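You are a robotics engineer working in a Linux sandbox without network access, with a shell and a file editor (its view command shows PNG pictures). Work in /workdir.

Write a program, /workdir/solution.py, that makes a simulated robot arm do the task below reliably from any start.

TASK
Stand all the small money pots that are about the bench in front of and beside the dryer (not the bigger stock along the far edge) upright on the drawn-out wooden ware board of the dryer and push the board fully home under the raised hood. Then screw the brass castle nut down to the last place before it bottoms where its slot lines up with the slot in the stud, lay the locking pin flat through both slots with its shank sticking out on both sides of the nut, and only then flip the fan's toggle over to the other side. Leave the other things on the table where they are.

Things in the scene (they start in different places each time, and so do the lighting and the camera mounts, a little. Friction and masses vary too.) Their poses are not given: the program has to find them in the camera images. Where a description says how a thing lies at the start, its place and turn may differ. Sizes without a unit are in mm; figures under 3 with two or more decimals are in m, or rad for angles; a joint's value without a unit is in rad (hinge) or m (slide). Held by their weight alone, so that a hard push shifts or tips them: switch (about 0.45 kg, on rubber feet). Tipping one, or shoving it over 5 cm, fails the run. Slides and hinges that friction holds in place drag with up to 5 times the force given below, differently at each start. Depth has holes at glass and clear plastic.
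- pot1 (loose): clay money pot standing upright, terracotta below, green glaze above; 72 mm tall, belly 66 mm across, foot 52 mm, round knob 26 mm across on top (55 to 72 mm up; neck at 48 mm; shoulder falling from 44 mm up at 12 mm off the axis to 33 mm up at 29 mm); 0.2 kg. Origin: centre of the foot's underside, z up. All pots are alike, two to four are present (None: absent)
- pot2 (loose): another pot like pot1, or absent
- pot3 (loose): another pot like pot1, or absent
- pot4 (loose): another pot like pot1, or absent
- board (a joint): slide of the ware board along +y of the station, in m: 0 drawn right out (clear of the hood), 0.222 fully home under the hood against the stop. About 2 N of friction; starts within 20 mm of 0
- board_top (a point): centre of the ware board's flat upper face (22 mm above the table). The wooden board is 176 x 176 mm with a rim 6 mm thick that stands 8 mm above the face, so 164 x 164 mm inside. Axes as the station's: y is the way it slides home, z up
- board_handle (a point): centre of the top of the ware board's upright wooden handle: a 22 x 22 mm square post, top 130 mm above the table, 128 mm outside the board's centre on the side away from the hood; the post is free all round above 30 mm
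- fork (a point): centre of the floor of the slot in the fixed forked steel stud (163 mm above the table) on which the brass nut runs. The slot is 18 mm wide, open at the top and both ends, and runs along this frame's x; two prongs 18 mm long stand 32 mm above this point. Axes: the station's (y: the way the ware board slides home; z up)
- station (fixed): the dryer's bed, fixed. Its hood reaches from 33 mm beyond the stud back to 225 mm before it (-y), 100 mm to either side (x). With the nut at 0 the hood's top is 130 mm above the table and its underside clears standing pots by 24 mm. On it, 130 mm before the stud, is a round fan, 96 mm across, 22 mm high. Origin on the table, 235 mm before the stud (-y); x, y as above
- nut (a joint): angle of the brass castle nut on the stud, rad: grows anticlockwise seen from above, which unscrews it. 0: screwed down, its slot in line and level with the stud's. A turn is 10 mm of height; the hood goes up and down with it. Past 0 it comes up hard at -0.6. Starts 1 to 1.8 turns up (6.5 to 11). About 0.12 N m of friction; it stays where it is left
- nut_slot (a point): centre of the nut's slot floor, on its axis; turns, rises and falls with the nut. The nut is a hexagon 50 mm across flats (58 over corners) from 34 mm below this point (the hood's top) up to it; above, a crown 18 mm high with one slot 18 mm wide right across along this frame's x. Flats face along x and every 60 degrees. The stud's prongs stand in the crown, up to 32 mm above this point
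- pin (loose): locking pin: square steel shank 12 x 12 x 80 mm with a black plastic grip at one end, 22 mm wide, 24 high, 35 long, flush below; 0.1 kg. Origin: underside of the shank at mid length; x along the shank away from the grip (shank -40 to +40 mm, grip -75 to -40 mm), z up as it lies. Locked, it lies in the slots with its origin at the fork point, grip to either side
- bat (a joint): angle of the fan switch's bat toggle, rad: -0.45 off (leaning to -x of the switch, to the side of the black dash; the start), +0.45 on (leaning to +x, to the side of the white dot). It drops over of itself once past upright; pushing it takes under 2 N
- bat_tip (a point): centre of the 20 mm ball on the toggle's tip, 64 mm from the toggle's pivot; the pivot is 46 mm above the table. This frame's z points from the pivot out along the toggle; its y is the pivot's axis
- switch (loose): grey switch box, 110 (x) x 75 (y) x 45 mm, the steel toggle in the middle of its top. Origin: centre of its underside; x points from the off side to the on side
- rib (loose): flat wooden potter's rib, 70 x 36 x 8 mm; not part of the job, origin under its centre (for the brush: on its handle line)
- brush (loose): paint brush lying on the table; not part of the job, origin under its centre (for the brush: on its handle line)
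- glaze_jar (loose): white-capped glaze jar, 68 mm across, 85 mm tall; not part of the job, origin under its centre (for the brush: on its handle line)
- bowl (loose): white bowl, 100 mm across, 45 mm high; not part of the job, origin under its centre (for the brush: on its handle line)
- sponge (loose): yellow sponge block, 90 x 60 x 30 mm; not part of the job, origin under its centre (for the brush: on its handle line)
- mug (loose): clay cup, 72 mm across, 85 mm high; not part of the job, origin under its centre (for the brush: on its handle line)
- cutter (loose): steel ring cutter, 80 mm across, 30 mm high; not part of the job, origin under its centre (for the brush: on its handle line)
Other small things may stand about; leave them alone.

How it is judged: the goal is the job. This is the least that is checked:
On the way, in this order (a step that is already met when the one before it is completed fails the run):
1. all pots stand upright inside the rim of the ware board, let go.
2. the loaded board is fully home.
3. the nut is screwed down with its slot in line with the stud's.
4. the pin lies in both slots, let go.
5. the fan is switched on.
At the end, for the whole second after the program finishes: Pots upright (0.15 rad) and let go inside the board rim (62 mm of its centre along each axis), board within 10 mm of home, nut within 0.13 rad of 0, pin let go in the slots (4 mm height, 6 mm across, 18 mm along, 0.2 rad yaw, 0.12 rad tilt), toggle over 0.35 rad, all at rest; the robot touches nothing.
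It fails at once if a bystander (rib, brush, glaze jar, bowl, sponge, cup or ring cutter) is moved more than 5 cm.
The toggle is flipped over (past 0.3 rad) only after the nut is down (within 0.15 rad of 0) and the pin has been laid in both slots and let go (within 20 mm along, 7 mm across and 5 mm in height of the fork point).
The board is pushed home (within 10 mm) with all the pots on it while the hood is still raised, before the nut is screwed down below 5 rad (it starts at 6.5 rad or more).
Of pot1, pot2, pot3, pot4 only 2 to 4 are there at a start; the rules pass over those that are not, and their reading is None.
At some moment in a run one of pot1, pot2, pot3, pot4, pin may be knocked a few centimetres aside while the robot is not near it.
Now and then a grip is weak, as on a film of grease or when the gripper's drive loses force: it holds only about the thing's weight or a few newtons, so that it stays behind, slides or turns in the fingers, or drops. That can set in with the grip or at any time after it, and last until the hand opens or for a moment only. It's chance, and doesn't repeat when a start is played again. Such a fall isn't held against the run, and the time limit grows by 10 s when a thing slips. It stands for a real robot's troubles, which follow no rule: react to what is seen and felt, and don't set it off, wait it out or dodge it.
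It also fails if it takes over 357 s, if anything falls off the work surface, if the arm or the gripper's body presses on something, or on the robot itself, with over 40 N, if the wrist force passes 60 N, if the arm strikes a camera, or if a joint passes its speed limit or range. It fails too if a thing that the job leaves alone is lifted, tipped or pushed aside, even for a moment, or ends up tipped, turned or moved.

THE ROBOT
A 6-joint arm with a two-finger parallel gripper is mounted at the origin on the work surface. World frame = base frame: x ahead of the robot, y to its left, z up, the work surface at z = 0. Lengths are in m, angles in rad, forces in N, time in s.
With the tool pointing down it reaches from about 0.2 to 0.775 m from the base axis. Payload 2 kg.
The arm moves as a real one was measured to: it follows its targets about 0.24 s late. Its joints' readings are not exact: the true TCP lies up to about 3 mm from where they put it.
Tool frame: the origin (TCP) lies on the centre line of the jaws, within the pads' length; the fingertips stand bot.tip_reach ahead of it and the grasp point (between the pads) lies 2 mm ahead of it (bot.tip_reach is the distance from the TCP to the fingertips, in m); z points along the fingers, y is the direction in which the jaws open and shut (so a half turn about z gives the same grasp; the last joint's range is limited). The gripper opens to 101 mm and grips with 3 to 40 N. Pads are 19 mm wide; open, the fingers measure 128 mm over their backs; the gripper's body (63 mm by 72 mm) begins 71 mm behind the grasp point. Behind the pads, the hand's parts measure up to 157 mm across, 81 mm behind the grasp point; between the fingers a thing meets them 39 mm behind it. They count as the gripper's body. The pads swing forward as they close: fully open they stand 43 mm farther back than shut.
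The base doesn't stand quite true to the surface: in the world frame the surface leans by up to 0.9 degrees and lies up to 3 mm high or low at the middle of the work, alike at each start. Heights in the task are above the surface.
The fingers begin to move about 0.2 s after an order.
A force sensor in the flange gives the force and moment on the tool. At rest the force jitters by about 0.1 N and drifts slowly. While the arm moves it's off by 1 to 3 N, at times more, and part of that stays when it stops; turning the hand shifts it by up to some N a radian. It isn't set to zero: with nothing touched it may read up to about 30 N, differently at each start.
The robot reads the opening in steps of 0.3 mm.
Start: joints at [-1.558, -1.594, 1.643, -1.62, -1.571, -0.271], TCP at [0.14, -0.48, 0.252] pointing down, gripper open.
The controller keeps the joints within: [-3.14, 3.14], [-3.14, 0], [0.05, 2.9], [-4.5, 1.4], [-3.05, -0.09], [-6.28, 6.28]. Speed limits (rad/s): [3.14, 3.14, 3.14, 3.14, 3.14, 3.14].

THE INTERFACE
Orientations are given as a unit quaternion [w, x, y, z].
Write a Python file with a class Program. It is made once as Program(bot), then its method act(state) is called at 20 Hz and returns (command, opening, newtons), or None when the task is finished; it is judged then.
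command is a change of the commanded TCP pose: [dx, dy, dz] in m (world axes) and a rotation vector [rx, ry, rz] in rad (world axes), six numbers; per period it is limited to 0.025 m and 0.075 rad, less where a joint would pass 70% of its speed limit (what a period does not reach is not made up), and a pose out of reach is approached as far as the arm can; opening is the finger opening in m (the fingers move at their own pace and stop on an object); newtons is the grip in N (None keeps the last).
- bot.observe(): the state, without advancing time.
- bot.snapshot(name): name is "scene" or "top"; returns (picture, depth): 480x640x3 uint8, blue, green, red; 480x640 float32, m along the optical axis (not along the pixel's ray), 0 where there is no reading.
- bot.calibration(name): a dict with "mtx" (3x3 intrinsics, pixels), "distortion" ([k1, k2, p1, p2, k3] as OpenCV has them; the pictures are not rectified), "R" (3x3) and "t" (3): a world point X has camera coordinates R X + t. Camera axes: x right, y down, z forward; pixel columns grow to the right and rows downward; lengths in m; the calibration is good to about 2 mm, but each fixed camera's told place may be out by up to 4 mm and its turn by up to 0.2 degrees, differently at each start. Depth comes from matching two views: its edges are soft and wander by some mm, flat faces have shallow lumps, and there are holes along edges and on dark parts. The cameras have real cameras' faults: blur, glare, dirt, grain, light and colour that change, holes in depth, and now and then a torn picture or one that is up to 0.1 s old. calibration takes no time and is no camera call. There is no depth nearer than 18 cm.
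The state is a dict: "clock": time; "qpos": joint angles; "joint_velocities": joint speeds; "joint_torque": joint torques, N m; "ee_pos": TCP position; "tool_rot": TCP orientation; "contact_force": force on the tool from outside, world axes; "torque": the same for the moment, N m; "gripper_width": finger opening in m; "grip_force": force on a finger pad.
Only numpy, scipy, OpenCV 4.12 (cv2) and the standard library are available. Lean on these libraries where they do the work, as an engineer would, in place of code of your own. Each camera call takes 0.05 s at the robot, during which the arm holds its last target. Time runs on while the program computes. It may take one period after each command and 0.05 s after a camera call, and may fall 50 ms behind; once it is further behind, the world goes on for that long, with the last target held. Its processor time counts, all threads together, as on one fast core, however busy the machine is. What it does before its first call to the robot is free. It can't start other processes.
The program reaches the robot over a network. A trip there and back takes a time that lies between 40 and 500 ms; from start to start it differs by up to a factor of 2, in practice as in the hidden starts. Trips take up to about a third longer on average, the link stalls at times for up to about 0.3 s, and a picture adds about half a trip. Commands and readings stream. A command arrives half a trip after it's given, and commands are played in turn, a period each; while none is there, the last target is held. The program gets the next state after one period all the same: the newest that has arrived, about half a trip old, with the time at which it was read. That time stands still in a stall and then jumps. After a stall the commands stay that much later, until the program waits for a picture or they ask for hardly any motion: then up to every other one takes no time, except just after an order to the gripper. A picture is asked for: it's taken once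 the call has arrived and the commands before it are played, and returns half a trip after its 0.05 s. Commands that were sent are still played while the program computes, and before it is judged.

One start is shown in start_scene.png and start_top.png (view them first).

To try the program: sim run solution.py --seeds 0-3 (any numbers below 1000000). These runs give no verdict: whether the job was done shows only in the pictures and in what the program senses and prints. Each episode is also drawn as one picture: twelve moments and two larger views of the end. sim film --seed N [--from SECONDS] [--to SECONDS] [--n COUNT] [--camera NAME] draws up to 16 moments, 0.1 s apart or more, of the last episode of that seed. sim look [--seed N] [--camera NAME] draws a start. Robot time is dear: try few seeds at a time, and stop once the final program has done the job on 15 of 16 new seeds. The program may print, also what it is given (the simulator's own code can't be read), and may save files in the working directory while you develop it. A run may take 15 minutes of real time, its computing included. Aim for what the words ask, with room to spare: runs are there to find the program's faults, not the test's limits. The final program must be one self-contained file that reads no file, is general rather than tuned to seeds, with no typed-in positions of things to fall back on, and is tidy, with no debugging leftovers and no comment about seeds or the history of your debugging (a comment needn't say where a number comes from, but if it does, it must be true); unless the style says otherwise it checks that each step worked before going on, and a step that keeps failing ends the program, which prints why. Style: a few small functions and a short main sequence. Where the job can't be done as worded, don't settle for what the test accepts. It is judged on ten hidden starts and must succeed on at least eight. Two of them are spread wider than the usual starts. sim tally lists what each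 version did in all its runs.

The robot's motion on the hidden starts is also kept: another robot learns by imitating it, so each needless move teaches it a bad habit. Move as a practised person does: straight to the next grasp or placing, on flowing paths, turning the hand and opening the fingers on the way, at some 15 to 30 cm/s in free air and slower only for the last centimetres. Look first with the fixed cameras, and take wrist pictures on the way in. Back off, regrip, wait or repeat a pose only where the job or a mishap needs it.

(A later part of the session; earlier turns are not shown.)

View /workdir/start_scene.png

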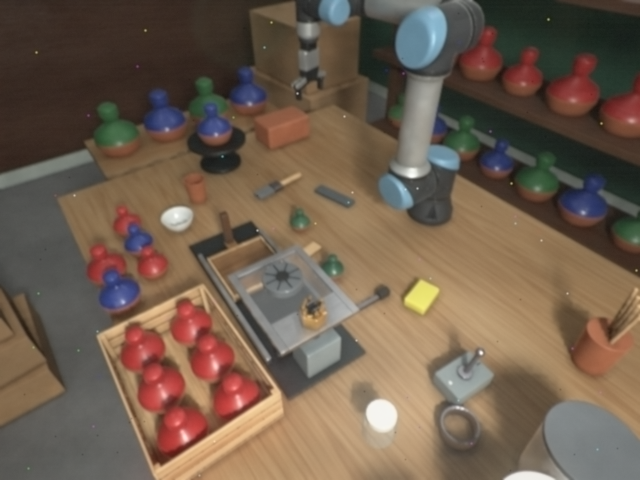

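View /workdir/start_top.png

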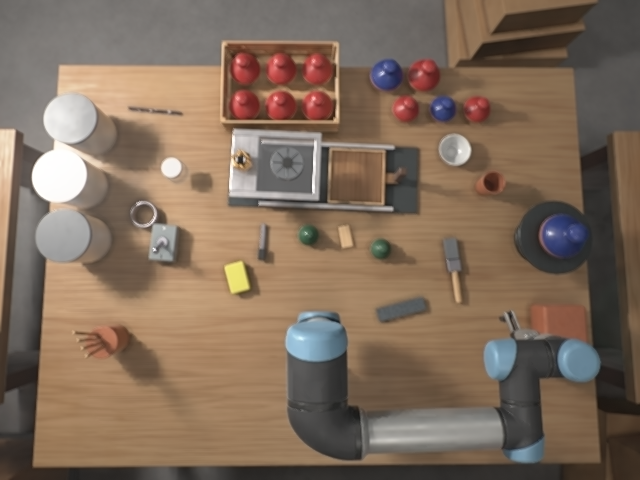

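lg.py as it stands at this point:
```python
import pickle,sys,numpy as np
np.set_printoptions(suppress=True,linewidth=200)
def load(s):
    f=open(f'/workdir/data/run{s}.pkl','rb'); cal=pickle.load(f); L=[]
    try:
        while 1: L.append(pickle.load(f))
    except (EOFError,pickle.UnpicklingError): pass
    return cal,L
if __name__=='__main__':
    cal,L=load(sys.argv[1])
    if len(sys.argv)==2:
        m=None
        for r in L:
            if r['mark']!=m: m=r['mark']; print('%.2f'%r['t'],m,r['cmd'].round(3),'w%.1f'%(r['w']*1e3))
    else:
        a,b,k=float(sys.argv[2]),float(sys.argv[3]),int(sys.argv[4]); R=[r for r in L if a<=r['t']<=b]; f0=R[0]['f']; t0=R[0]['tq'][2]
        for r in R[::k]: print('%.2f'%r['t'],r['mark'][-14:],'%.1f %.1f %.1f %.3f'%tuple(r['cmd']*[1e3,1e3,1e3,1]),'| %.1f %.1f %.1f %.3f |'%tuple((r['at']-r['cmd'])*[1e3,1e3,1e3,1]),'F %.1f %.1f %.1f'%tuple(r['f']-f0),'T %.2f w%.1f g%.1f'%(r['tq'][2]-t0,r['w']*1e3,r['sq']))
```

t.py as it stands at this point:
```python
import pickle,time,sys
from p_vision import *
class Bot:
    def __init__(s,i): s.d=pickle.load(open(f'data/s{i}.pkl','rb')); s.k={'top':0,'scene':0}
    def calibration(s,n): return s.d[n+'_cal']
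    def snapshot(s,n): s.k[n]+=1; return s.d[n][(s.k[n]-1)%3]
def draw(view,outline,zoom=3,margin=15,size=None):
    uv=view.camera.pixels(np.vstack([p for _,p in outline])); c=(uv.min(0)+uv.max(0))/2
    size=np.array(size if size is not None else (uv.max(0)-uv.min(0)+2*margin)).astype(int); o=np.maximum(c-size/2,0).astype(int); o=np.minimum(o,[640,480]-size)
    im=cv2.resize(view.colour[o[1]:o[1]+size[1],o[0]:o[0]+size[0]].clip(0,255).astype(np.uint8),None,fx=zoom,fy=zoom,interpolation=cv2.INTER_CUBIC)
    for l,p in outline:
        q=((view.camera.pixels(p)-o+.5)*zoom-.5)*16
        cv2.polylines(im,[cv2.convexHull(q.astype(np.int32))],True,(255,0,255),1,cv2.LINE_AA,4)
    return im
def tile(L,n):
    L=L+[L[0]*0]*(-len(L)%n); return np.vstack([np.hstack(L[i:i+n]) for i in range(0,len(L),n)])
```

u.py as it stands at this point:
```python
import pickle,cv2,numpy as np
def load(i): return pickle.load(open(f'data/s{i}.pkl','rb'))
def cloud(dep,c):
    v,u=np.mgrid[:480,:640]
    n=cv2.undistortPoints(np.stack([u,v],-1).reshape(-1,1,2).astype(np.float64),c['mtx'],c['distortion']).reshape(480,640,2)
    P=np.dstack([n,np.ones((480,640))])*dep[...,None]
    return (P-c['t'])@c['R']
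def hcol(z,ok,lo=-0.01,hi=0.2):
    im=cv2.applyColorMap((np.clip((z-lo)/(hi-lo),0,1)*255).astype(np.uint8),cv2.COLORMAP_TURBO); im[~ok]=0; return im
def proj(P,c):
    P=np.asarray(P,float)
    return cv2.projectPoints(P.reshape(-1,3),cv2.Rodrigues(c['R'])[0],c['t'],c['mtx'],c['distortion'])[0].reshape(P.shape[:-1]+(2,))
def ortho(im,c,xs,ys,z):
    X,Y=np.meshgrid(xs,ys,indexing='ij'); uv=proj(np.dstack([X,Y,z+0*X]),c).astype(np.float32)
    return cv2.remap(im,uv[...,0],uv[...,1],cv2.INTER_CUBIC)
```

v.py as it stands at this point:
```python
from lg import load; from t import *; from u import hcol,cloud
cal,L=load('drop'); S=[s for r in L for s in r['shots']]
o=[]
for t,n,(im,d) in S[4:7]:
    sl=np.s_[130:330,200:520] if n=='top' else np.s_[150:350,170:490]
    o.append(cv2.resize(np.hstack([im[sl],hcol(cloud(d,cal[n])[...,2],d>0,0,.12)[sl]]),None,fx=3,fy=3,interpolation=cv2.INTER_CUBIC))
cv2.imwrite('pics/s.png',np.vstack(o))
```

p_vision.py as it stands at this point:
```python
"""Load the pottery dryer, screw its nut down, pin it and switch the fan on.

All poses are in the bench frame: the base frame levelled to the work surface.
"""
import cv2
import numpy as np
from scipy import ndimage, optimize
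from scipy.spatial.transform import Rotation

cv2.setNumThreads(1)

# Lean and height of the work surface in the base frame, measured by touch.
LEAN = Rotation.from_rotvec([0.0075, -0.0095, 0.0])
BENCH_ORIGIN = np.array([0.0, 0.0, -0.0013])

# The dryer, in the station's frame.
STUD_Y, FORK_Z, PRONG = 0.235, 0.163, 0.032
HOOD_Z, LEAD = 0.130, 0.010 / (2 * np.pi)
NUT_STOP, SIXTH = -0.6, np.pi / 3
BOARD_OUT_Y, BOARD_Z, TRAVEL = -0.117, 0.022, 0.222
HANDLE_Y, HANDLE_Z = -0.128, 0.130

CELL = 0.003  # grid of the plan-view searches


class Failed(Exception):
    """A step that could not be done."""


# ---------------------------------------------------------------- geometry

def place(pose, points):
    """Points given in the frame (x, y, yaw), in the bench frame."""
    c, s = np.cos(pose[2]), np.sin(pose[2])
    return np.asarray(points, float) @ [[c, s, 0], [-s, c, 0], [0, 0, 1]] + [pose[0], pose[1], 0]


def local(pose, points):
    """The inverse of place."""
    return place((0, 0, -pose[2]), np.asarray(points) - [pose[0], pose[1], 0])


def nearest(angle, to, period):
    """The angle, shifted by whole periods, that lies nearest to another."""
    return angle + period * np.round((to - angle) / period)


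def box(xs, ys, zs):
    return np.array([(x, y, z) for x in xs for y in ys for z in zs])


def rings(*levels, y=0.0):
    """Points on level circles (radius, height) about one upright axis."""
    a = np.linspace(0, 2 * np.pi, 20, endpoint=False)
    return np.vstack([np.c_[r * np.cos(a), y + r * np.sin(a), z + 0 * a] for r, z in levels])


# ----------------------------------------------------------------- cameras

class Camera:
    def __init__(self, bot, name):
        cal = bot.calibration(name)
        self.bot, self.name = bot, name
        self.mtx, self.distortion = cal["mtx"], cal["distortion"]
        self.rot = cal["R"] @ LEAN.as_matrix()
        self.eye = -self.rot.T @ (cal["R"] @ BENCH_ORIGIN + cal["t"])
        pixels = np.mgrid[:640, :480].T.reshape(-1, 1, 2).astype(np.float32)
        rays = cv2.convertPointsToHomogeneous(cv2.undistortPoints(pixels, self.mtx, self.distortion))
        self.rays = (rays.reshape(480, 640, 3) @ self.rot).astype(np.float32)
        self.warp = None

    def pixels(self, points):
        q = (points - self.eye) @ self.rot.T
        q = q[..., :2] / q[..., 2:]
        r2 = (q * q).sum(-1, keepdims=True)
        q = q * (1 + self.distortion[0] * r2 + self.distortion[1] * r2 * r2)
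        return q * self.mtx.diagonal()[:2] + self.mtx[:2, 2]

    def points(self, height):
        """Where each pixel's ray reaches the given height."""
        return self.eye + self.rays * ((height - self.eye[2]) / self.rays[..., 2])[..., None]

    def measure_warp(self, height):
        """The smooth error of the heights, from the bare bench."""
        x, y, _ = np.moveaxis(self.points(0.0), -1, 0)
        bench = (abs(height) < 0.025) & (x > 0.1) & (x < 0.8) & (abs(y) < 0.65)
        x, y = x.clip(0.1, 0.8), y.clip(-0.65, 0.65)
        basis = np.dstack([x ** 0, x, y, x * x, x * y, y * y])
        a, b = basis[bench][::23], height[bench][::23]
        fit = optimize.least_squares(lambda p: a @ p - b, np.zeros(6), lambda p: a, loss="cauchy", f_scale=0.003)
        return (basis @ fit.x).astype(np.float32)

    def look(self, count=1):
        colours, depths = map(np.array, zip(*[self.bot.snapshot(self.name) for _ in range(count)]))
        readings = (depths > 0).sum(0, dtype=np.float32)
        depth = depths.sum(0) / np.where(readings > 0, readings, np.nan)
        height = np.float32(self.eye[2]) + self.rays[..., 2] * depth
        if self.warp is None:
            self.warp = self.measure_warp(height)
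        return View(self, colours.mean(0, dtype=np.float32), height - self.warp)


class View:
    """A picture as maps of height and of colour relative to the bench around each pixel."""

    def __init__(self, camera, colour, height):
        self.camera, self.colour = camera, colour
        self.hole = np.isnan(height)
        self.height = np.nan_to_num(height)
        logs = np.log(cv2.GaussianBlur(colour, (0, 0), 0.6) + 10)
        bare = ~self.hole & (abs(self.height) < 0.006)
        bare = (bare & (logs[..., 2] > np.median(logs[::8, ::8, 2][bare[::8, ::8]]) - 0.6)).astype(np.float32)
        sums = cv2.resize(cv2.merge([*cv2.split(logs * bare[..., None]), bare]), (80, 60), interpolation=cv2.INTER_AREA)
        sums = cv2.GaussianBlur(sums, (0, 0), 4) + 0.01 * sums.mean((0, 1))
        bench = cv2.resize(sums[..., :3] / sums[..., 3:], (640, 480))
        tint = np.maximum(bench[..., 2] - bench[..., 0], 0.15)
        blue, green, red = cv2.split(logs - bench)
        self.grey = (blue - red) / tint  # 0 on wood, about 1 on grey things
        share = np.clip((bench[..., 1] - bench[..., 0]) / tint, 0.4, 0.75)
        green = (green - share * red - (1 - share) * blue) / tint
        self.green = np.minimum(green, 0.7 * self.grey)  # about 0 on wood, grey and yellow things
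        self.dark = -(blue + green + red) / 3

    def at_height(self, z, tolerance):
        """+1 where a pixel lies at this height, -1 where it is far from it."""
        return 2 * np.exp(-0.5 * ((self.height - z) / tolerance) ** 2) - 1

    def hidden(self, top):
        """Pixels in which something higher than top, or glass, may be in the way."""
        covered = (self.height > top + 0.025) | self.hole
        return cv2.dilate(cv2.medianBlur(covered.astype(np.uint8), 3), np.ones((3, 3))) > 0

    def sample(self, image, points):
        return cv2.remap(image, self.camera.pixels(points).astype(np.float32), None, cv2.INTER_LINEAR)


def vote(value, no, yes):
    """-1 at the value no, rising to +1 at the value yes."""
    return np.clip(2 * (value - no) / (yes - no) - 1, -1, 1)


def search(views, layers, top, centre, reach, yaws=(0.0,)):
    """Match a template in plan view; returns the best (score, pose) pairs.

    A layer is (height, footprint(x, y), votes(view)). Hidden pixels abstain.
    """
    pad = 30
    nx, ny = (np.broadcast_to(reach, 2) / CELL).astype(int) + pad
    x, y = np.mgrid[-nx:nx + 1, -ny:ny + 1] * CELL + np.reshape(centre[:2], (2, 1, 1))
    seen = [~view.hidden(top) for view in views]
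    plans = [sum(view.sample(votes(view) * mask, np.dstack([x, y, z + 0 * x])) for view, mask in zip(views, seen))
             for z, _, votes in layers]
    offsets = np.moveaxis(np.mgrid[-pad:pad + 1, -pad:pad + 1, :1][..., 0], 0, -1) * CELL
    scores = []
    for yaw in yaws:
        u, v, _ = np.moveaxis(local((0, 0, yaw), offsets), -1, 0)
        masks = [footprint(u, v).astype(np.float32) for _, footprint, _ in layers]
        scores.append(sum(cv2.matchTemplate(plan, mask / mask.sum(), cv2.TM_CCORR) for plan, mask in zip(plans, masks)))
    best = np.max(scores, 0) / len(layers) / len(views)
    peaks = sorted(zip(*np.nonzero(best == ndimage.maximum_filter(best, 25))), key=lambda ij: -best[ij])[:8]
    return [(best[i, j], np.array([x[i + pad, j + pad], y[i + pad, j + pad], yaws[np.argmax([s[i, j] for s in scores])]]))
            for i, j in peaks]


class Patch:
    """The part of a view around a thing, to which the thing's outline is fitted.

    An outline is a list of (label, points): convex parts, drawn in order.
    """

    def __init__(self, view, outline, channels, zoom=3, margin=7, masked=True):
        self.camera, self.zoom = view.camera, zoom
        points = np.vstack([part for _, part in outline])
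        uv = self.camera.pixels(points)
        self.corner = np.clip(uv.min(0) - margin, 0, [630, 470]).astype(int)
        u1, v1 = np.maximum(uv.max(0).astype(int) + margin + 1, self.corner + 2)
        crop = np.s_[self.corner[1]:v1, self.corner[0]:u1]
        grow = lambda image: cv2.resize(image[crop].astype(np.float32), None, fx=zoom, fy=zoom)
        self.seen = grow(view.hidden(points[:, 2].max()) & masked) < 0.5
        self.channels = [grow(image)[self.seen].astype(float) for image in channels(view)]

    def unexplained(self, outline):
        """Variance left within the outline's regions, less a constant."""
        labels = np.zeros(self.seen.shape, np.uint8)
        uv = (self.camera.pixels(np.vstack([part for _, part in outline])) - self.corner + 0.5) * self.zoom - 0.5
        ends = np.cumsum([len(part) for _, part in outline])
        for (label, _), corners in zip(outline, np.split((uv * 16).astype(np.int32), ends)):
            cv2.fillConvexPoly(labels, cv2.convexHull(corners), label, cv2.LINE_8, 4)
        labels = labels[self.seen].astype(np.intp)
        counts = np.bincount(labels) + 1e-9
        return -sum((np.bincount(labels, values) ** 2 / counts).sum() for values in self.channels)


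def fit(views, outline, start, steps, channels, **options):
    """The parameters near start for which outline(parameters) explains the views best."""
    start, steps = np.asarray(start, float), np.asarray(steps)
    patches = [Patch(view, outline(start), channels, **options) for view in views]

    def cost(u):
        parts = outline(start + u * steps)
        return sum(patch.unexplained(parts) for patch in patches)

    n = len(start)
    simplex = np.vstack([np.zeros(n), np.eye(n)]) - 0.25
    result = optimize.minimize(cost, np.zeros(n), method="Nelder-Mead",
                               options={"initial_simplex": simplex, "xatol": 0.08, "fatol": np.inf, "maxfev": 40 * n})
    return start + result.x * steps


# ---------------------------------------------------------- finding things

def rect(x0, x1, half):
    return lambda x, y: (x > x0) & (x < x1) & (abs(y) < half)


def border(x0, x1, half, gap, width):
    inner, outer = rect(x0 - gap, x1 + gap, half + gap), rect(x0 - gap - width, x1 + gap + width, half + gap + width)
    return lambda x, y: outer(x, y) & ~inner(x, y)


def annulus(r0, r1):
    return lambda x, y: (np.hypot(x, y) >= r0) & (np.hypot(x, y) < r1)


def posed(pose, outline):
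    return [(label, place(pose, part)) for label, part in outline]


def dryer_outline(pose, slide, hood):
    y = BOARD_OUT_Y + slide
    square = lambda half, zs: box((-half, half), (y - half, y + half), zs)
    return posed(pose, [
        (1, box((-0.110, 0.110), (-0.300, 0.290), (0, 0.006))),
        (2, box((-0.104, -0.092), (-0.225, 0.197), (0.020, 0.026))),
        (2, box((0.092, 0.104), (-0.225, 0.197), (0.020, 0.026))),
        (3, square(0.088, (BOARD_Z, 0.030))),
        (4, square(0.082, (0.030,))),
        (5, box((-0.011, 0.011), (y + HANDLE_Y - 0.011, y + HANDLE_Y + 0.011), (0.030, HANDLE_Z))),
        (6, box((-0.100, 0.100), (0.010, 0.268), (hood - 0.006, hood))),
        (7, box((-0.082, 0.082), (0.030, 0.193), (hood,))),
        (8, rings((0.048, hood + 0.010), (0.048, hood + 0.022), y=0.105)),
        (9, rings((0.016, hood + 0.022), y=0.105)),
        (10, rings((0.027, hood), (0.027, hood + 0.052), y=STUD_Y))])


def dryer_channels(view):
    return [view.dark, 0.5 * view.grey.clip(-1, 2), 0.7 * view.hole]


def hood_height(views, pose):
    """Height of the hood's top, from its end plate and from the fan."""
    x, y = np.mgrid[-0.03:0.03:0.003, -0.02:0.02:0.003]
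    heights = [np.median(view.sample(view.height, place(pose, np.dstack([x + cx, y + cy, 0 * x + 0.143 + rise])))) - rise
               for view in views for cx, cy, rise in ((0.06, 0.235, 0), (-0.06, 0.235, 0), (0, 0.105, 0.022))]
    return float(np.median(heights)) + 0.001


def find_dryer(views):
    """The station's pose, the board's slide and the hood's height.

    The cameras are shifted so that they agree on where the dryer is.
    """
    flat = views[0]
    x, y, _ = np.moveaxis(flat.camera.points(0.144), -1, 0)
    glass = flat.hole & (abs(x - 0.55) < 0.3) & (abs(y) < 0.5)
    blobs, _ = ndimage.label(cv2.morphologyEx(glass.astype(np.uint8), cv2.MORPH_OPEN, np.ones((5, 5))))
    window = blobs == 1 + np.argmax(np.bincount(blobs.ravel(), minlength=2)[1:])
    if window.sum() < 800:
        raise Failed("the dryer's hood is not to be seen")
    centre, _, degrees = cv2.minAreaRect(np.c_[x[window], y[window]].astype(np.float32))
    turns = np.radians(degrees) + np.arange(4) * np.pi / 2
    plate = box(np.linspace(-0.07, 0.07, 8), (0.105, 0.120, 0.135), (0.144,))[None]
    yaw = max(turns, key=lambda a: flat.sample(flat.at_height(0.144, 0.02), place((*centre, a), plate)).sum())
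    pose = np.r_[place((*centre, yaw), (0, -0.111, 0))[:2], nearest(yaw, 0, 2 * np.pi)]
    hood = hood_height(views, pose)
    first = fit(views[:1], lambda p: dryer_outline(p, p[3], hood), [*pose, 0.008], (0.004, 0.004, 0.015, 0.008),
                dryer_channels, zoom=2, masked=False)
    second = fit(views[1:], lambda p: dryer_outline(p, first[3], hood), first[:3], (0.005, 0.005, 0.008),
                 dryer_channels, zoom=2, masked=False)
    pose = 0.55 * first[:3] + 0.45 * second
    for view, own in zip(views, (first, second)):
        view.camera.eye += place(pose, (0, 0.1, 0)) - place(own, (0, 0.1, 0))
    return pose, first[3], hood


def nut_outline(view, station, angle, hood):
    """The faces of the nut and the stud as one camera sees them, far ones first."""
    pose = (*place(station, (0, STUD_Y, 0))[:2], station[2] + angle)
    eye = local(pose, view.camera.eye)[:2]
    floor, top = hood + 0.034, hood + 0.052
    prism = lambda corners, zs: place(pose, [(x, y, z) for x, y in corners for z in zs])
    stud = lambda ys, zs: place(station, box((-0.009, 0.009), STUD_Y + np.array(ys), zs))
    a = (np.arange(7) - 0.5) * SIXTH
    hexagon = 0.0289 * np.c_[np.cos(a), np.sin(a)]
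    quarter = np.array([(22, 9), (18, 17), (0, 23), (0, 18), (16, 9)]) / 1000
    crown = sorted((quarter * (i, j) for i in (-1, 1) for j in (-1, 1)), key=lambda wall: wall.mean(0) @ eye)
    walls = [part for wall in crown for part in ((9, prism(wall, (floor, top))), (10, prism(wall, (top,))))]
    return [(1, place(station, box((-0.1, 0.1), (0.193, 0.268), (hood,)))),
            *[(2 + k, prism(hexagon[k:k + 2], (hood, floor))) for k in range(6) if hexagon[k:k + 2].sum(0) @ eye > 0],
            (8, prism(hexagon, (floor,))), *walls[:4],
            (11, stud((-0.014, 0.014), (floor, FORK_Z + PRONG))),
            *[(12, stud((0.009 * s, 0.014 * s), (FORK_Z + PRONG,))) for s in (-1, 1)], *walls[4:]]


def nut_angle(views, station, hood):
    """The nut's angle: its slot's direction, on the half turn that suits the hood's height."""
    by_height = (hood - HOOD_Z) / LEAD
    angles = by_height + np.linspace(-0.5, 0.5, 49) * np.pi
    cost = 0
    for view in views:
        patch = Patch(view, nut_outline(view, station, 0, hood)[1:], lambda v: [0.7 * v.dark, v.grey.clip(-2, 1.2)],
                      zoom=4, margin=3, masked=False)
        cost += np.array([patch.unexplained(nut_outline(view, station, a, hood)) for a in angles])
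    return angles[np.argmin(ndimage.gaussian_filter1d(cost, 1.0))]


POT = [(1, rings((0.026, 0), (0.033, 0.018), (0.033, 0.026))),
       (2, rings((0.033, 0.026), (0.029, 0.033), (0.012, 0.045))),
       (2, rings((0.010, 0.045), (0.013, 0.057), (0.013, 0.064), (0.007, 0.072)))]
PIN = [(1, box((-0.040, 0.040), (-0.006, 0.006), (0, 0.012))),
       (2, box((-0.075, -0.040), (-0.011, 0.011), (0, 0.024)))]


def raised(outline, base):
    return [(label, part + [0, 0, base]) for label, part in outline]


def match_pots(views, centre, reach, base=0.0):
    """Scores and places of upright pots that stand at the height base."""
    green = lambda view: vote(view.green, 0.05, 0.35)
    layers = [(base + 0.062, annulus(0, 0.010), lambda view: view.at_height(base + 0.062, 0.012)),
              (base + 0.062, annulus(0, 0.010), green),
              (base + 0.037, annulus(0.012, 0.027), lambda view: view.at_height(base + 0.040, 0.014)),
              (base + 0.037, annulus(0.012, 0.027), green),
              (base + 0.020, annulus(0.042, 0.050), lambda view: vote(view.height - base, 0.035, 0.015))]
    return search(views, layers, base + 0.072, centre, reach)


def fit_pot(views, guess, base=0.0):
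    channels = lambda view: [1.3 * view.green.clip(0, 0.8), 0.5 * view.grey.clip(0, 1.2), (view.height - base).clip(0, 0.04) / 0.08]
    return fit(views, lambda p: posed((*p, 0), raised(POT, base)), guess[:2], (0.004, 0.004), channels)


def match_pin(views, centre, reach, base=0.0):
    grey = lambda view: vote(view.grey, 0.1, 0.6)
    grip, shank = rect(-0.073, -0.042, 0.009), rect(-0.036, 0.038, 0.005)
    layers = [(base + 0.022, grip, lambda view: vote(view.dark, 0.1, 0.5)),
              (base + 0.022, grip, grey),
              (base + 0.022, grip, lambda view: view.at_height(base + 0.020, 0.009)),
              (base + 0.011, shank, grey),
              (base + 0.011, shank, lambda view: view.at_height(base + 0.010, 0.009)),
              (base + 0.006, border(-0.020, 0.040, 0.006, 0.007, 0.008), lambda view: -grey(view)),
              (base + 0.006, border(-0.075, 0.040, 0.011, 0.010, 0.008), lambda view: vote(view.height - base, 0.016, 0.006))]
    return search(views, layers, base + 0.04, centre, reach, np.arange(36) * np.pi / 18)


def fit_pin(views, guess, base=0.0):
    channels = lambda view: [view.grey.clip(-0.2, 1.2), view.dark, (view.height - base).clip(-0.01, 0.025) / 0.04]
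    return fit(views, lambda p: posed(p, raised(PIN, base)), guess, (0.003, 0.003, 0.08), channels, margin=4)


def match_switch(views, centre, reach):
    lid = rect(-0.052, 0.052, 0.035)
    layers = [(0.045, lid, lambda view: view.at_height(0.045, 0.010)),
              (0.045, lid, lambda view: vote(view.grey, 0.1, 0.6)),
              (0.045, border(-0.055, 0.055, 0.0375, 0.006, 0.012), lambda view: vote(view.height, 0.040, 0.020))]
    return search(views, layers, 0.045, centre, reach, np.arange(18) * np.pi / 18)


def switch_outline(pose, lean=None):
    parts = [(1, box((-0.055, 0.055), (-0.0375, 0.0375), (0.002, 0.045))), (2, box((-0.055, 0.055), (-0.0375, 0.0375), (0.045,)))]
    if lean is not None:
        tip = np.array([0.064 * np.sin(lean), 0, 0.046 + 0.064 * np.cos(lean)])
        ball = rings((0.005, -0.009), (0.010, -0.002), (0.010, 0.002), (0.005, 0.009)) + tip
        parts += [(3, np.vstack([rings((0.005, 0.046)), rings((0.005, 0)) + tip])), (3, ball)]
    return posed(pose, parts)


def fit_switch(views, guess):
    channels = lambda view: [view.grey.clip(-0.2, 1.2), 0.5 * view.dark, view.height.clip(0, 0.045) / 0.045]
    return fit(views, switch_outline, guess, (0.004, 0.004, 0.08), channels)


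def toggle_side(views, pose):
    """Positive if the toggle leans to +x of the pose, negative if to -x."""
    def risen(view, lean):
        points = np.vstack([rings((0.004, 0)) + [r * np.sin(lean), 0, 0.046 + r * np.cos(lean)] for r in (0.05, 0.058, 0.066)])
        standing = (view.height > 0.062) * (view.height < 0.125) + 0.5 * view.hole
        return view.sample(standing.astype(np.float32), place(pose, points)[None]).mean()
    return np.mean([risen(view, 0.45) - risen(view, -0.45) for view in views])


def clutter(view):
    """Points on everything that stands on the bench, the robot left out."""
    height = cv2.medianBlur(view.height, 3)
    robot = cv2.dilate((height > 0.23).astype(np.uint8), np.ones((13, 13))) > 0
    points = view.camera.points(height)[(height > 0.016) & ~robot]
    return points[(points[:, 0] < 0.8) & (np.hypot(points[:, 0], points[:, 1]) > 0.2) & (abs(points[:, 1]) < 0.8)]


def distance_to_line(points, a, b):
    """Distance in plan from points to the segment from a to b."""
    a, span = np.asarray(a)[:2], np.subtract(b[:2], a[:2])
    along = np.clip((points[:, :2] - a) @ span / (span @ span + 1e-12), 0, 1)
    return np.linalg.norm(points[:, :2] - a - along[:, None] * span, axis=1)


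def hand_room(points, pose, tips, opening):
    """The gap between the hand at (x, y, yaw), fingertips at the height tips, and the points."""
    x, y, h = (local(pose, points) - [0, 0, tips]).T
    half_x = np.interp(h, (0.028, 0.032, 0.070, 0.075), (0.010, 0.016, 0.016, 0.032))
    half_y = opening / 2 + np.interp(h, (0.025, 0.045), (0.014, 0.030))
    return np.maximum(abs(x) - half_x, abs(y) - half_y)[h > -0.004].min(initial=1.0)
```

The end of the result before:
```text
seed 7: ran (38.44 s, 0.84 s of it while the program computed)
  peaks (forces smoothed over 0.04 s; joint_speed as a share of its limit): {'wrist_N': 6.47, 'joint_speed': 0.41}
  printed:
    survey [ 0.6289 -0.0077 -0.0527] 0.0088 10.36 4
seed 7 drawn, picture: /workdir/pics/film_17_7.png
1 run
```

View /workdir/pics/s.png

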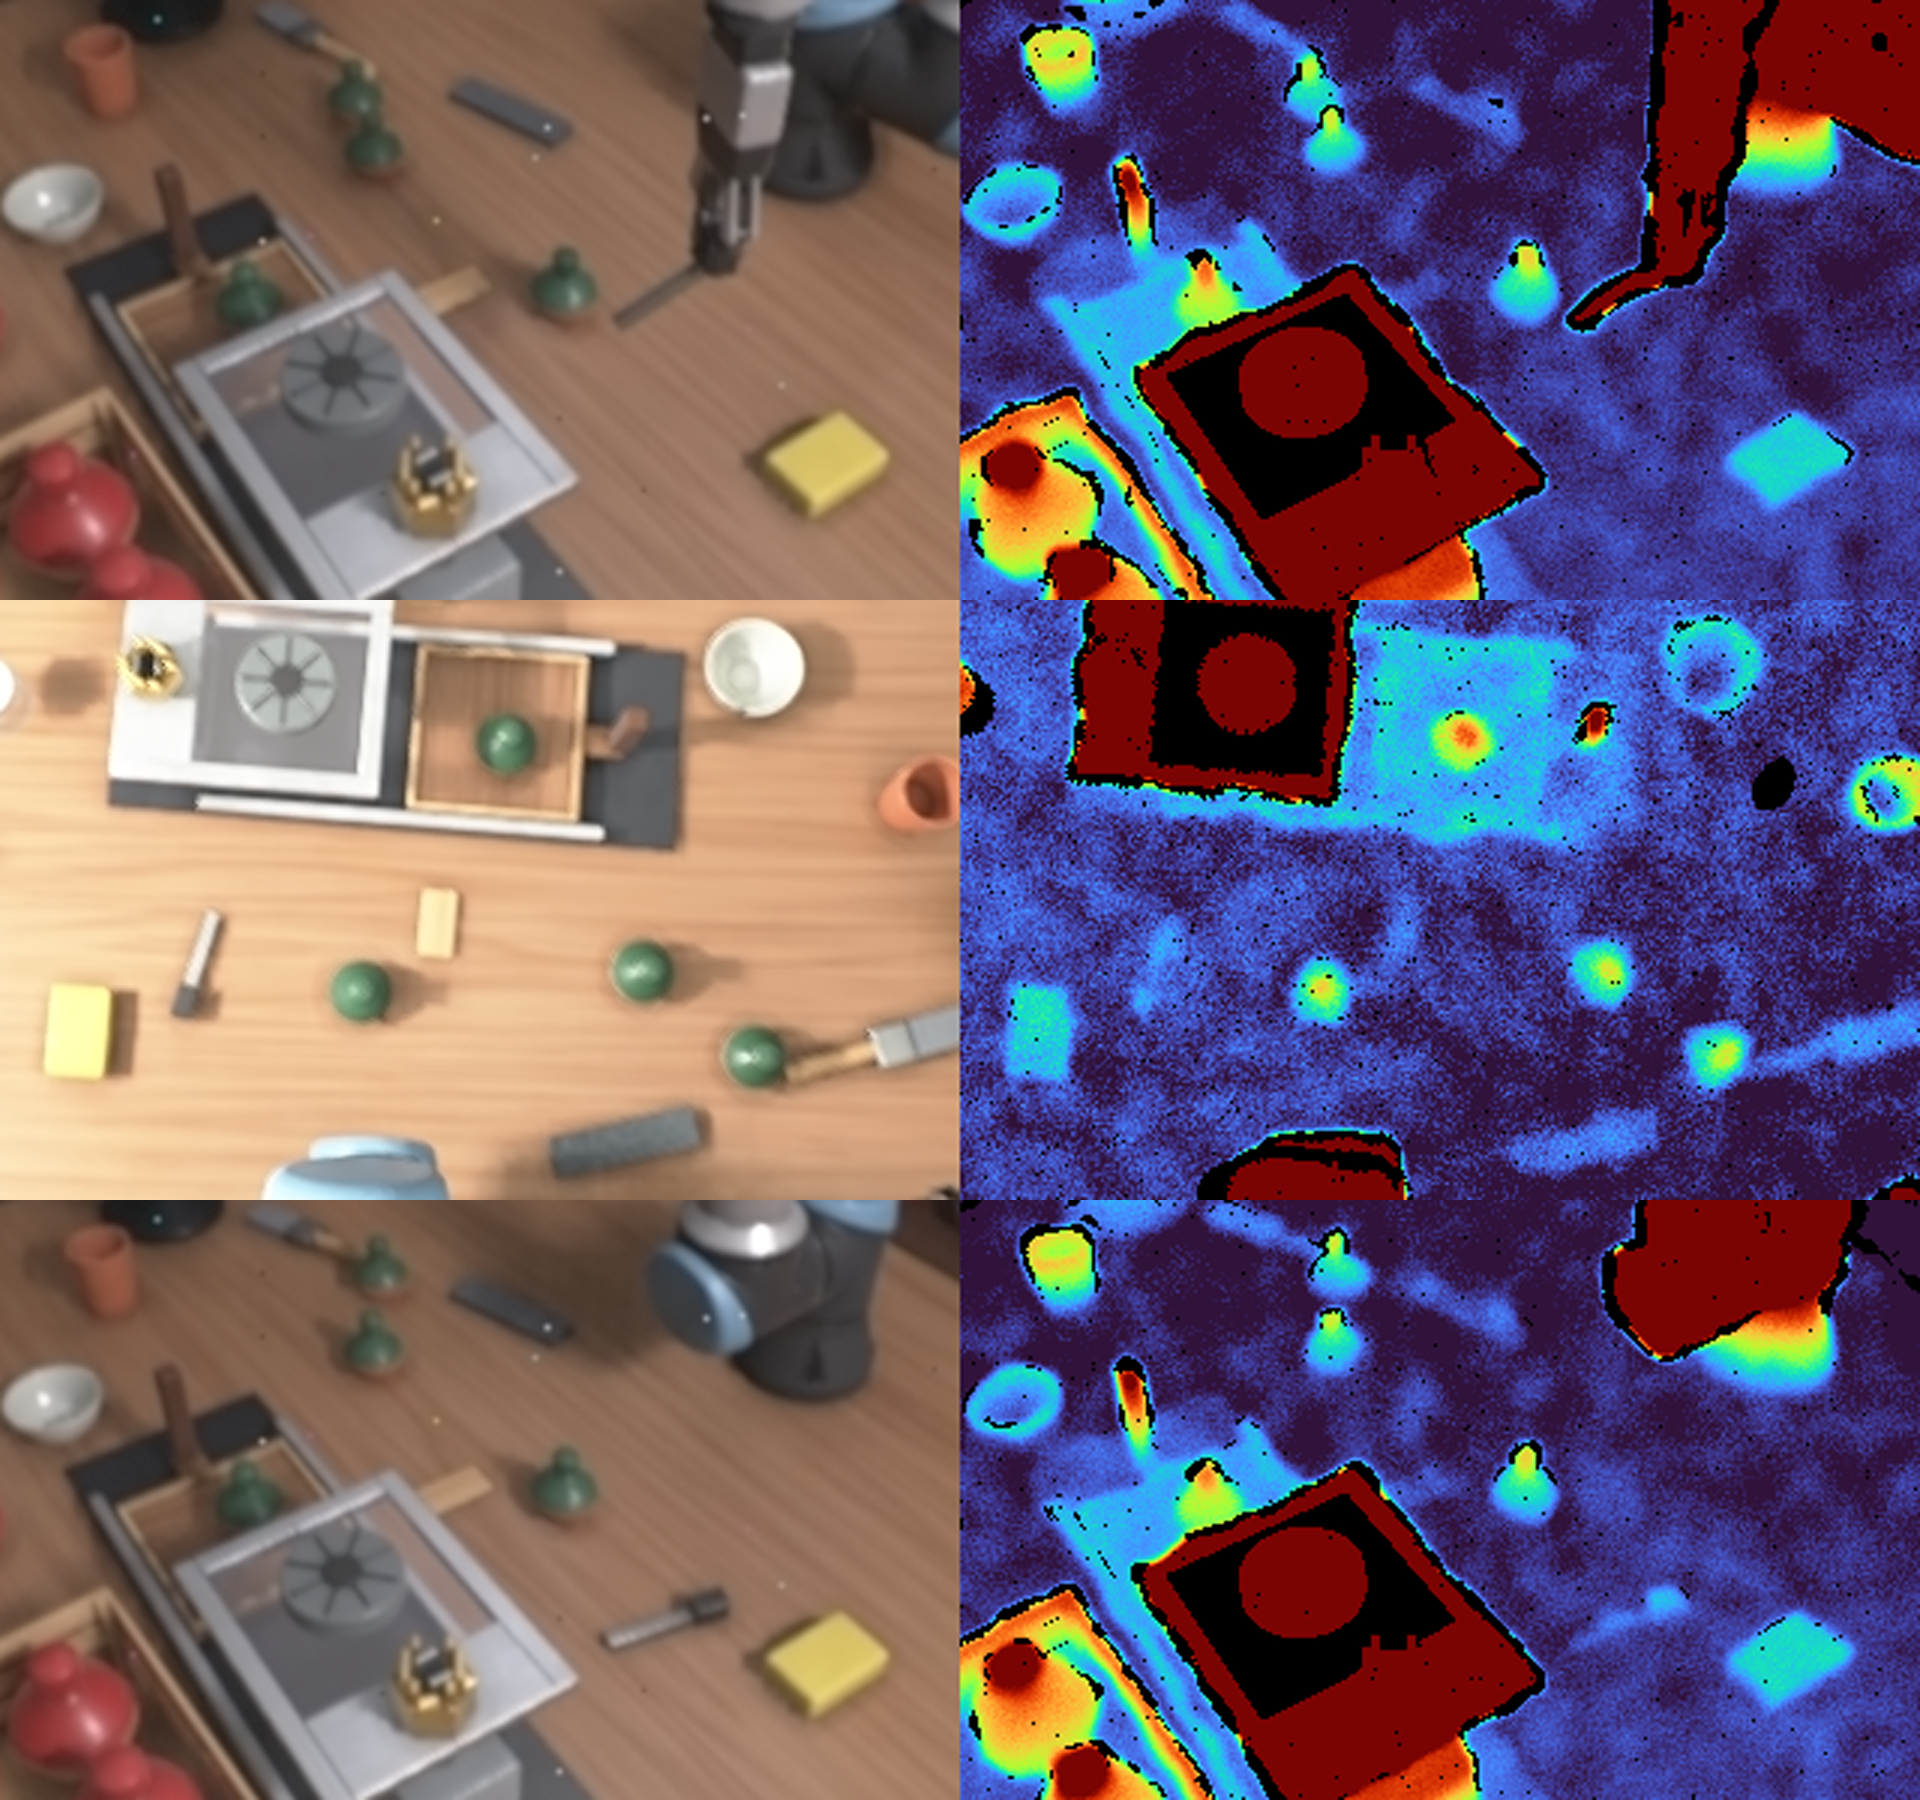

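```bash
cd /workdir; python3 lg.py drop 28 36 8 | cut -d'|' -f3 | tr '\n' ';'; echo
cat > v.py <<'E'
from t import *; import p_vision as pv
from lg import load
np.set_printoptions(suppress=True,linewidth=200)
for i in range(12):
    d=Bot(i).d
    for n in ('top','scene'):
        I=np.array([cv2.GaussianBlur(s[0].mean(2),(0,0),1.5) for s in d[n]]); I/=I.mean((1,2),keepdims=True); e=abs(I-np.median(I,0)).mean(2).max(1)
        H=[ndimage.binary_opening(s[1]==0,np.ones((7,7))) for s in d[n]]
        if e.max()>.03: print('tear?',i,n,e.round(3),np.nonzero(abs(I-np.median(I,0)).mean(2)[e.argmax()]>.02)[0][[0,-1]])
        if i<4: print(i,n,[h.sum() for h in H],(H[0]&H[1]).sum())
orig=pv.search
def spy(views,layers,top,c,r,yaws=(0.,)):
    R=orig(views,layers,top,c,r,yaws)
    for s,p in R[:3]: print('  ',round(float(s),2),p.round(2),np.round([orig(views,[l],top,p,0,(p[2],))[0][0] for l in layers],2))
    return R
pv.search=spy
for i in (0,1,5,7,9,11):
    b=Bot(i); V=[Camera(b,n).look(2) for n in ('top','scene')]; st,sl,h=find_dryer(V); print(i); pv.match_pin(V,(.42,.15),(.25,.45))
cal,L=load(1); S=[s for r in L for s in r['shots']]
class B:
    def __init__(s): s.q=[]
    def calibration(s,n): return cal[n]
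    def snapshot(s,n): return s.q.pop(0)
b=B(); c=Camera(b,'scene'); b.q=[S[2][2],S[3][2]]; c.look(2); from u import hcol
o=[]
for t,n,sh in S[-4:]:
    b.q=[sh]; v=c.look(); sl=np.s_[260:350,300:400]
    o.append(cv2.resize(np.vstack([sh[0][sl],hcol(v.height,~v.hole,.12,.25)[sl]]),None,fx=4.5,fy=4.5,interpolation=0))
cv2.imwrite('pics/s.png',np.hstack(o))
E
python3 v.py
```

View /workdir/pics/s.png

```text
 F 0.0 0.0 0.0 T 0.00 w40.1 g0.0; F -1.9 0.3 5.0 T -0.01 w21.3 g21.2; F 0.0 0.6 2.4 T -0.00 w21.3 g21.2; F -0.8 1.8 -2.7 T 0.00 w21.3 g21.8; F -0.8 0.5 -0.3 T 0.01 w21.3 g21.8; F -0.0 0.3 -1.1 T 0.00 w21.9 g3.4; F -0.5 0.3 -1.7 T 0.01 w21.9 g3.5; F -0.5 0.6 -1.6 T 0.01 w21.9 g3.5; F -0.4 0.4 -1.5 T 0.01 w21.9 g3.5; F -0.7 0.6 -0.5 T 0.01 w35.4 g0.0; F -0.4 0.5 -0.5 T 0.01 w40.1 g0.0; F -0.6 0.6 -0.3 T 0.01 w40.1 g0.0; F -2.1 1.8 -0.2 T 0.00 w40.1 g0.0; F 2.1 0.0 -0.7 T 0.00 w40.1 g0.0; F -0.4 1.2 0.6 T -0.00 w40.1 g0.0; F 2.8 -0.6 0.3 T 0.01 w40.1 g0.0; F 1.2 -1.0 0.2 T 0.01 w40.1 g0.0; F 1.9 -0.3 -0.3 T 0.02 w40.1 g0.0; F 1.8 -1.5 -0.7 T 0.02 w40.1 g0.0; F 1.6 -0.8 -0.2 T 0.01 w40.1 g0.0;
0 top [np.int64(4457), np.int64(4466), np.int64(5233)] 4047
tear? 0 scene [0.188 0.069 0.091] [  0 479]
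0 scene [np.int64(3561), np.int64(3431), np.int64(3711)] 2754
1 top [np.int64(4574), np.int64(4386), np.int64(4728)] 3956
1 scene [np.int64(3414), np.int64(3605), np.int64(3497)] 2896
tear? 2 top [0.085 0.03  0.032] [  0 474]
2 top [np.int64(6003), np.int64(5848), np.int64(5321)] 4168
tear? 2 scene [0.009 0.045 0.008] [ 26 479]
2 scene [np.int64(2646), np.int64(2756), np.int64(2778)] 2394
tear? 3 top [0.01  0.047 0.006] [  7 473]
3 top [np.int64(5194), np.int64(5134), np.int64(5832)] 3903
3 scene [np.int64(3457), np.int64(3341), np.int64(3617)] 3139
tear? 4 top [0.106 0.016 0.027] [  0 438]
tear? 4 scene [0.042 0.013 0.043] [  0 479]
tear? 5 top [0.    0.    0.037] [ 63 420]
tear? 5 scene [0.03  0.028 0.046] [ 14 474]
tear? 6 top [0.063 0.065 0.067] [  0 467]
tear? 8 top [0.104 0.109 0.085] [  1 479]
tear? 10 top [0.021 0.002 0.037] [157 344]
tear? 11 top [0.172 0.173 0.133] [  0 465]
0
   0.64 [0.46 0.31 0.  ] [-0.5   0.74  0.84  0.96  0.88  0.61  0.91]
   0.41 [ 0.2  -0.2   1.75] [-0.97  1.    0.41  0.92  0.82 -0.05  0.71]
   0.41 [ 0.23 -0.29  5.06] [-0.9   1.    0.32  0.87  0.89 -0.02  0.69]
1
   0.6 [0.4  0.25 5.93] [-0.5   0.96  0.78  1.    0.83  0.36  0.76]
   0.41 [ 0.58 -0.26  3.84] [ 0.29  0.9  -0.13  0.78  0.9  -0.22  0.34]
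   0.4 [ 0.21 -0.21  1.75] [-1.    1.    0.48  0.99  0.89 -0.19  0.62]
5
   0.67 [0.42 0.15 5.59] [-0.16  0.9   0.77  0.96  0.8   0.53  0.92]
   0.5 [0.54 0.19 1.57] [0.6  0.61 0.02 0.7  0.78 0.2  0.58]
   0.37 [0.43 0.21 0.35] [-0.09  0.81  0.62 -1.    0.37  0.98  0.93]
7
   0.67 [0.41 0.18 5.93] [-0.1   0.75  0.83  0.96  0.67  0.64  0.91]
   0.5 [ 0.22 -0.26  5.24] [-0.25  0.99  0.66  0.95  0.86 -0.28  0.59]
   0.42 [ 0.52 -0.29  4.71] [0.2  0.98 0.32 0.3  0.53 0.11 0.54]
9
   0.47 [0.44 0.2  0.35] [-0.19  0.47  0.83  0.58  0.46  0.46  0.68]
   0.44 [ 0.55 -0.2   3.84] [ 0.64  0.95 -0.15  0.55  0.85 -0.08  0.34]
   0.4 [ 0.67 -0.19  3.67] [ 0.36  0.98 -0.32  0.79  0.75 -0.3   0.54]
11
   0.51 [0.44 0.17 0.  ] [-0.41  0.91  0.65  0.88  0.78 -0.02  0.77]
   0.4 [ 0.22 -0.28  5.06] [-0.99  1.    0.51  0.95  0.87 -0.05  0.53]
   0.4 [ 0.67 -0.29  5.93] [ 0.34  0.48  0.18  0.56  0.79 -0.04  0.49]
```

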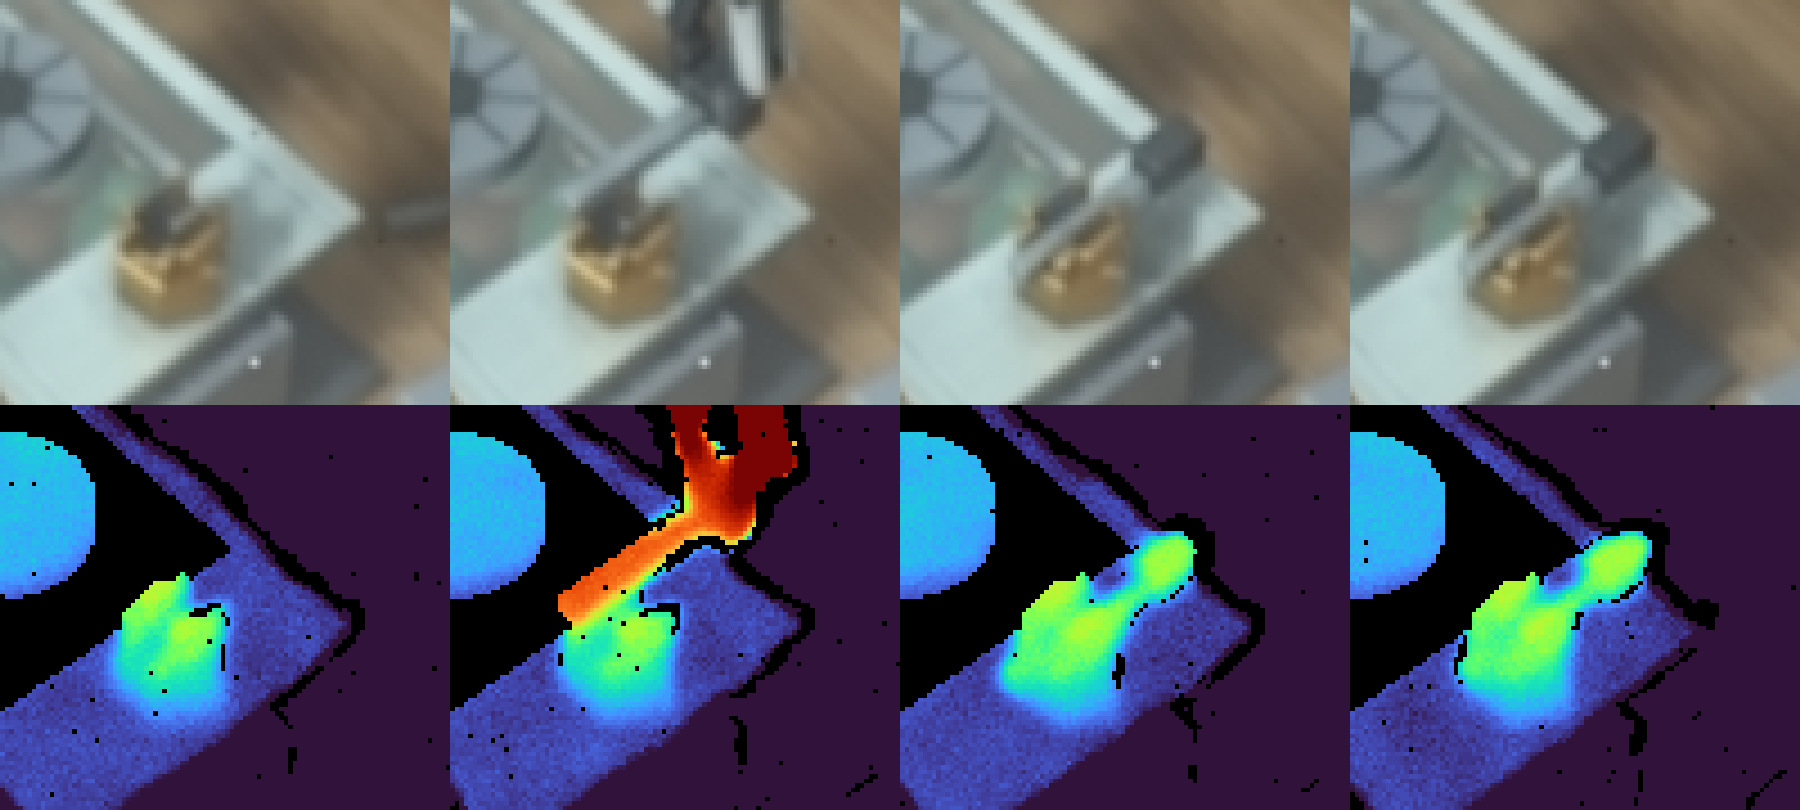

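```bash
cd /workdir; python3 - <<'E'
s=open('p_vision.py').read()
s=s.replace("""        self.height = np.nan_to_num(height)
""","""        height = np.nan_to_num(height)
        around = cv2.blur(height, (7, 7)) / np.maximum(cv2.blur((~self.hole).astype(np.float32), (7, 7)), 1e-3)
        self.height = np.where(self.hole, around, height)
""")
a=s.index("    def at_height"); b=s.index("    def sample")
s=s[:a]+'''    def at_height(self, z, tolerance):
        """+1 where a pixel lies at this height, -1 where it is far from it, 0 in holes."""
        return (2 * np.exp(-0.5 * ((self.height - z) / tolerance) ** 2) - 1) * ~self.hole

    def below(self, z, tolerance):
        return vote(self.height, z + tolerance, z - tolerance) * ~self.hole

    def hidden(self, top):
        """Pixels in which something higher than top is in the way."""
        return cv2.dilate((self.height > top + 0.025).astype(np.uint8), np.ones((3, 3))) > 0

'''+s[b:]
s=s.replace("""        scores.append(sum(cv2.matchTemplate(plan, mask / mask.sum(), cv2.TM_CCORR) for plan, mask in zip(plans, masks)))
    best = np.max(scores, 0) / len(layers) / len(views)
""","""        votes = np.array([cv2.matchTemplate(plan, mask / mask.sum(), cv2.TM_CCORR) for plan, mask in zip(plans, masks)])
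        scores.append(0.6 * votes.mean(0) + 0.4 * votes.min(0))
    best = np.max(scores, 0) / len(views)
""")
s=s.replace("lambda view: vote(view.height - base, 0.035, 0.015))]","lambda view: view.below(base + 0.025, 0.010))]")
s=s.replace("lambda view: vote(view.height, 0.040, 0.020))]","lambda view: view.below(0.030, 0.010))]")
a=s.index("def match_pin"); b=s.index("def fit_pin")
s=s[:a]+'''def match_pin(views, centre, reach, base=0.0):
    """Scores and poses of pins that lie at the height base."""
    grip, shank = rect(-0.073, -0.042, 0.009), rect(-0.036, 0.038, 0.005)
    side = lambda sign: lambda x, y: rect(-0.025, 0.040, 0.004)(x, y - sign * 0.018)
    layers = [(base + 0.022, grip, lambda view: vote(view.dark, -0.25, 0.25)),
              (base + 0.022, grip, lambda view: view.at_height(base + 0.020, 0.010)),
              (base + 0.011, shank, lambda view: view.at_height(base + 0.010, 0.010)),
              (base + 0.006, border(-0.075, 0.040, 0.011, 0.010, 0.008), lambda view: view.below(base + 0.011, 0.005))]
    if base == 0:
        grey, wood = (lambda view: vote(view.grey, 0.1, 0.5)), (lambda view: vote(view.grey, 0.8, 0.3))
        layers += [(0.022, grip, grey), (0.011, shank, grey), (0.006, side(1), wood), (0.006, side(-1), wood)]
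    return search(views, layers, base + 0.04, centre, reach, np.arange(36) * np.pi / 18)


'''+s[b:]
s=s.replace("channels, zoom=3, margin=7, masked=True)","channels, zoom=3, margin=7)").replace(".max()) & masked)",".max()))").replace(", masked=False","")
open('p_vision.py','w').write(s)
E
cat > v.py <<'E'
from t import *
for i in range(12):
    b=Bot(i); V=[Camera(b,n).look(2) for n in ('top','scene')]; st,sl,h=find_dryer(V)
    f=lambda R,k:' '.join('%.2f'%s for s,_ in R[:k]); P=match_pin(V,(.42,.15),(.25,.45))
    s1=V[1].camera.look(1); t=time.process_time(); Q=match_pin([s1],P[0][1],.08); t=time.process_time()-t
    print(i,'pin',f(P,3),P[1][1].round(2),'local',f(Q,2),(Q[0][1]-P[0][1]).round(3),'| pots',f(match_pots(V,(.45,0),(.3,.65)),5),'|',f(match_pots([s1],(.45,0),(.3,.65)),5),'| sw',f(match_switch(V,(.45,.2),(.3,.45)),2),round(nut_angle(V,st,h),2),round((h-.13)/LEAD,2),round(t,2))
E
python3 v.py
```

```text
0 pin 0.84 0.45 0.38 [ 0.2  -0.18  1.57] local 0.91 0.28 [0.    0.003 0.   ] | pots 0.53 0.27 0.02 0.01 -0.01 | 0.33 0.31 0.03 0.03 0.03 | sw 0.76 0.14 9.06 9.32 0.21
1 pin 0.83 0.44 0.41 [ 0.55 -0.19  1.92] local 0.77 0.29 [ 0.003 -0.003  0.   ] | pots 0.76 0.75 0.70 0.56 0.06 | 0.74 0.68 0.67 0.36 0.25 | sw 0.73 0.13 10.1 9.65 0.2
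2 pin 0.86 0.39 0.34 [ 0.66 -0.28  0.87] local 0.87 0.33 [0. 0. 0.] | pots 0.79 0.73 0.68 0.61 0.08 | 0.75 0.70 0.68 0.51 0.21 | sw 0.78 0.14 6.59 6.86 0.19
3 pin 0.78 0.38 0.37 [ 0.52 -0.1   1.75] local 0.70 0.38 [-0.003 -0.003 -0.175] | pots 0.78 0.78 0.67 0.59 0.02 | 0.73 0.71 0.70 0.37 0.06 | sw 0.80 0.11 8.19 8.25 0.21
4 pin 0.78 0.42 0.37 [ 0.52 -0.16  1.57] local 0.89 0.50 [0. 0. 0.] | pots 0.78 0.74 0.73 0.01 0.00 | 0.78 0.62 0.61 0.06 0.03 | sw 0.77 0.12 8.17 8.04 0.22
5 pin 0.87 0.36 0.35 [ 0.39 -0.04  4.36] local 0.86 0.29 [-0.003  0.     0.   ] | pots 0.74 0.72 0.66 0.01 -0.02 | 0.75 0.72 0.62 0.06 0.03 | sw 0.79 0.15 10.66 11.12 0.21
6 pin 0.85 0.42 0.39 [0.52 0.28 1.57] local 0.89 0.36 [0.003 0.    0.   ] | pots 0.67 0.61 0.57 0.02 -0.01 | 0.63 0.50 0.39 0.06 0.03 | sw 0.80 0.13 8.38 8.77 0.21
7 pin 0.83 0.50 0.43 [ 0.19 -0.19  1.75] local 0.84 0.38 [ 0.    -0.003  0.   ] | pots 0.75 0.70 0.70 0.63 0.01 | 0.70 0.68 0.64 0.55 0.06 | sw 0.79 0.14 10.38 10.25 0.21
8 pin 0.77 0.30 0.29 [0.53 0.58 1.22] local 0.70 0.31 [-0.003  0.     0.   ] | pots 0.76 0.75 0.69 0.68 0.05 | 0.77 0.74 0.62 0.59 0.07 | sw 0.76 0.14 7.68 7.09 0.36
9 pin 0.59 0.39 0.39 [ 0.2  -0.17  1.75] local 0.31 0.30 [-0.006 -0.003  0.   ] | pots 0.75 0.69 0.55 0.01 -0.01 | 0.74 0.67 0.61 0.06 0.04 | sw 0.78 0.11 9.22 9.15 0.32
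10 pin 0.84 0.43 0.40 [ 0.52 -0.18  1.57] local 0.83 0.33 [ 0.    -0.003  0.   ] | pots 0.76 0.75 0.72 0.66 0.01 | 0.76 0.70 0.66 0.60 0.06 | sw 0.78 0.13 6.95 7.34 0.33
11 pin 0.69 0.42 0.36 [ 0.19 -0.18  1.92] local 0.72 0.31 [-0.006 -0.003  0.   ] | pots 0.70 0.69 0.58 0.01 -0.00 | 0.67 0.66 0.47 0.06 0.03 | sw 0.76 0.13 10.9 10.7 0.32
```

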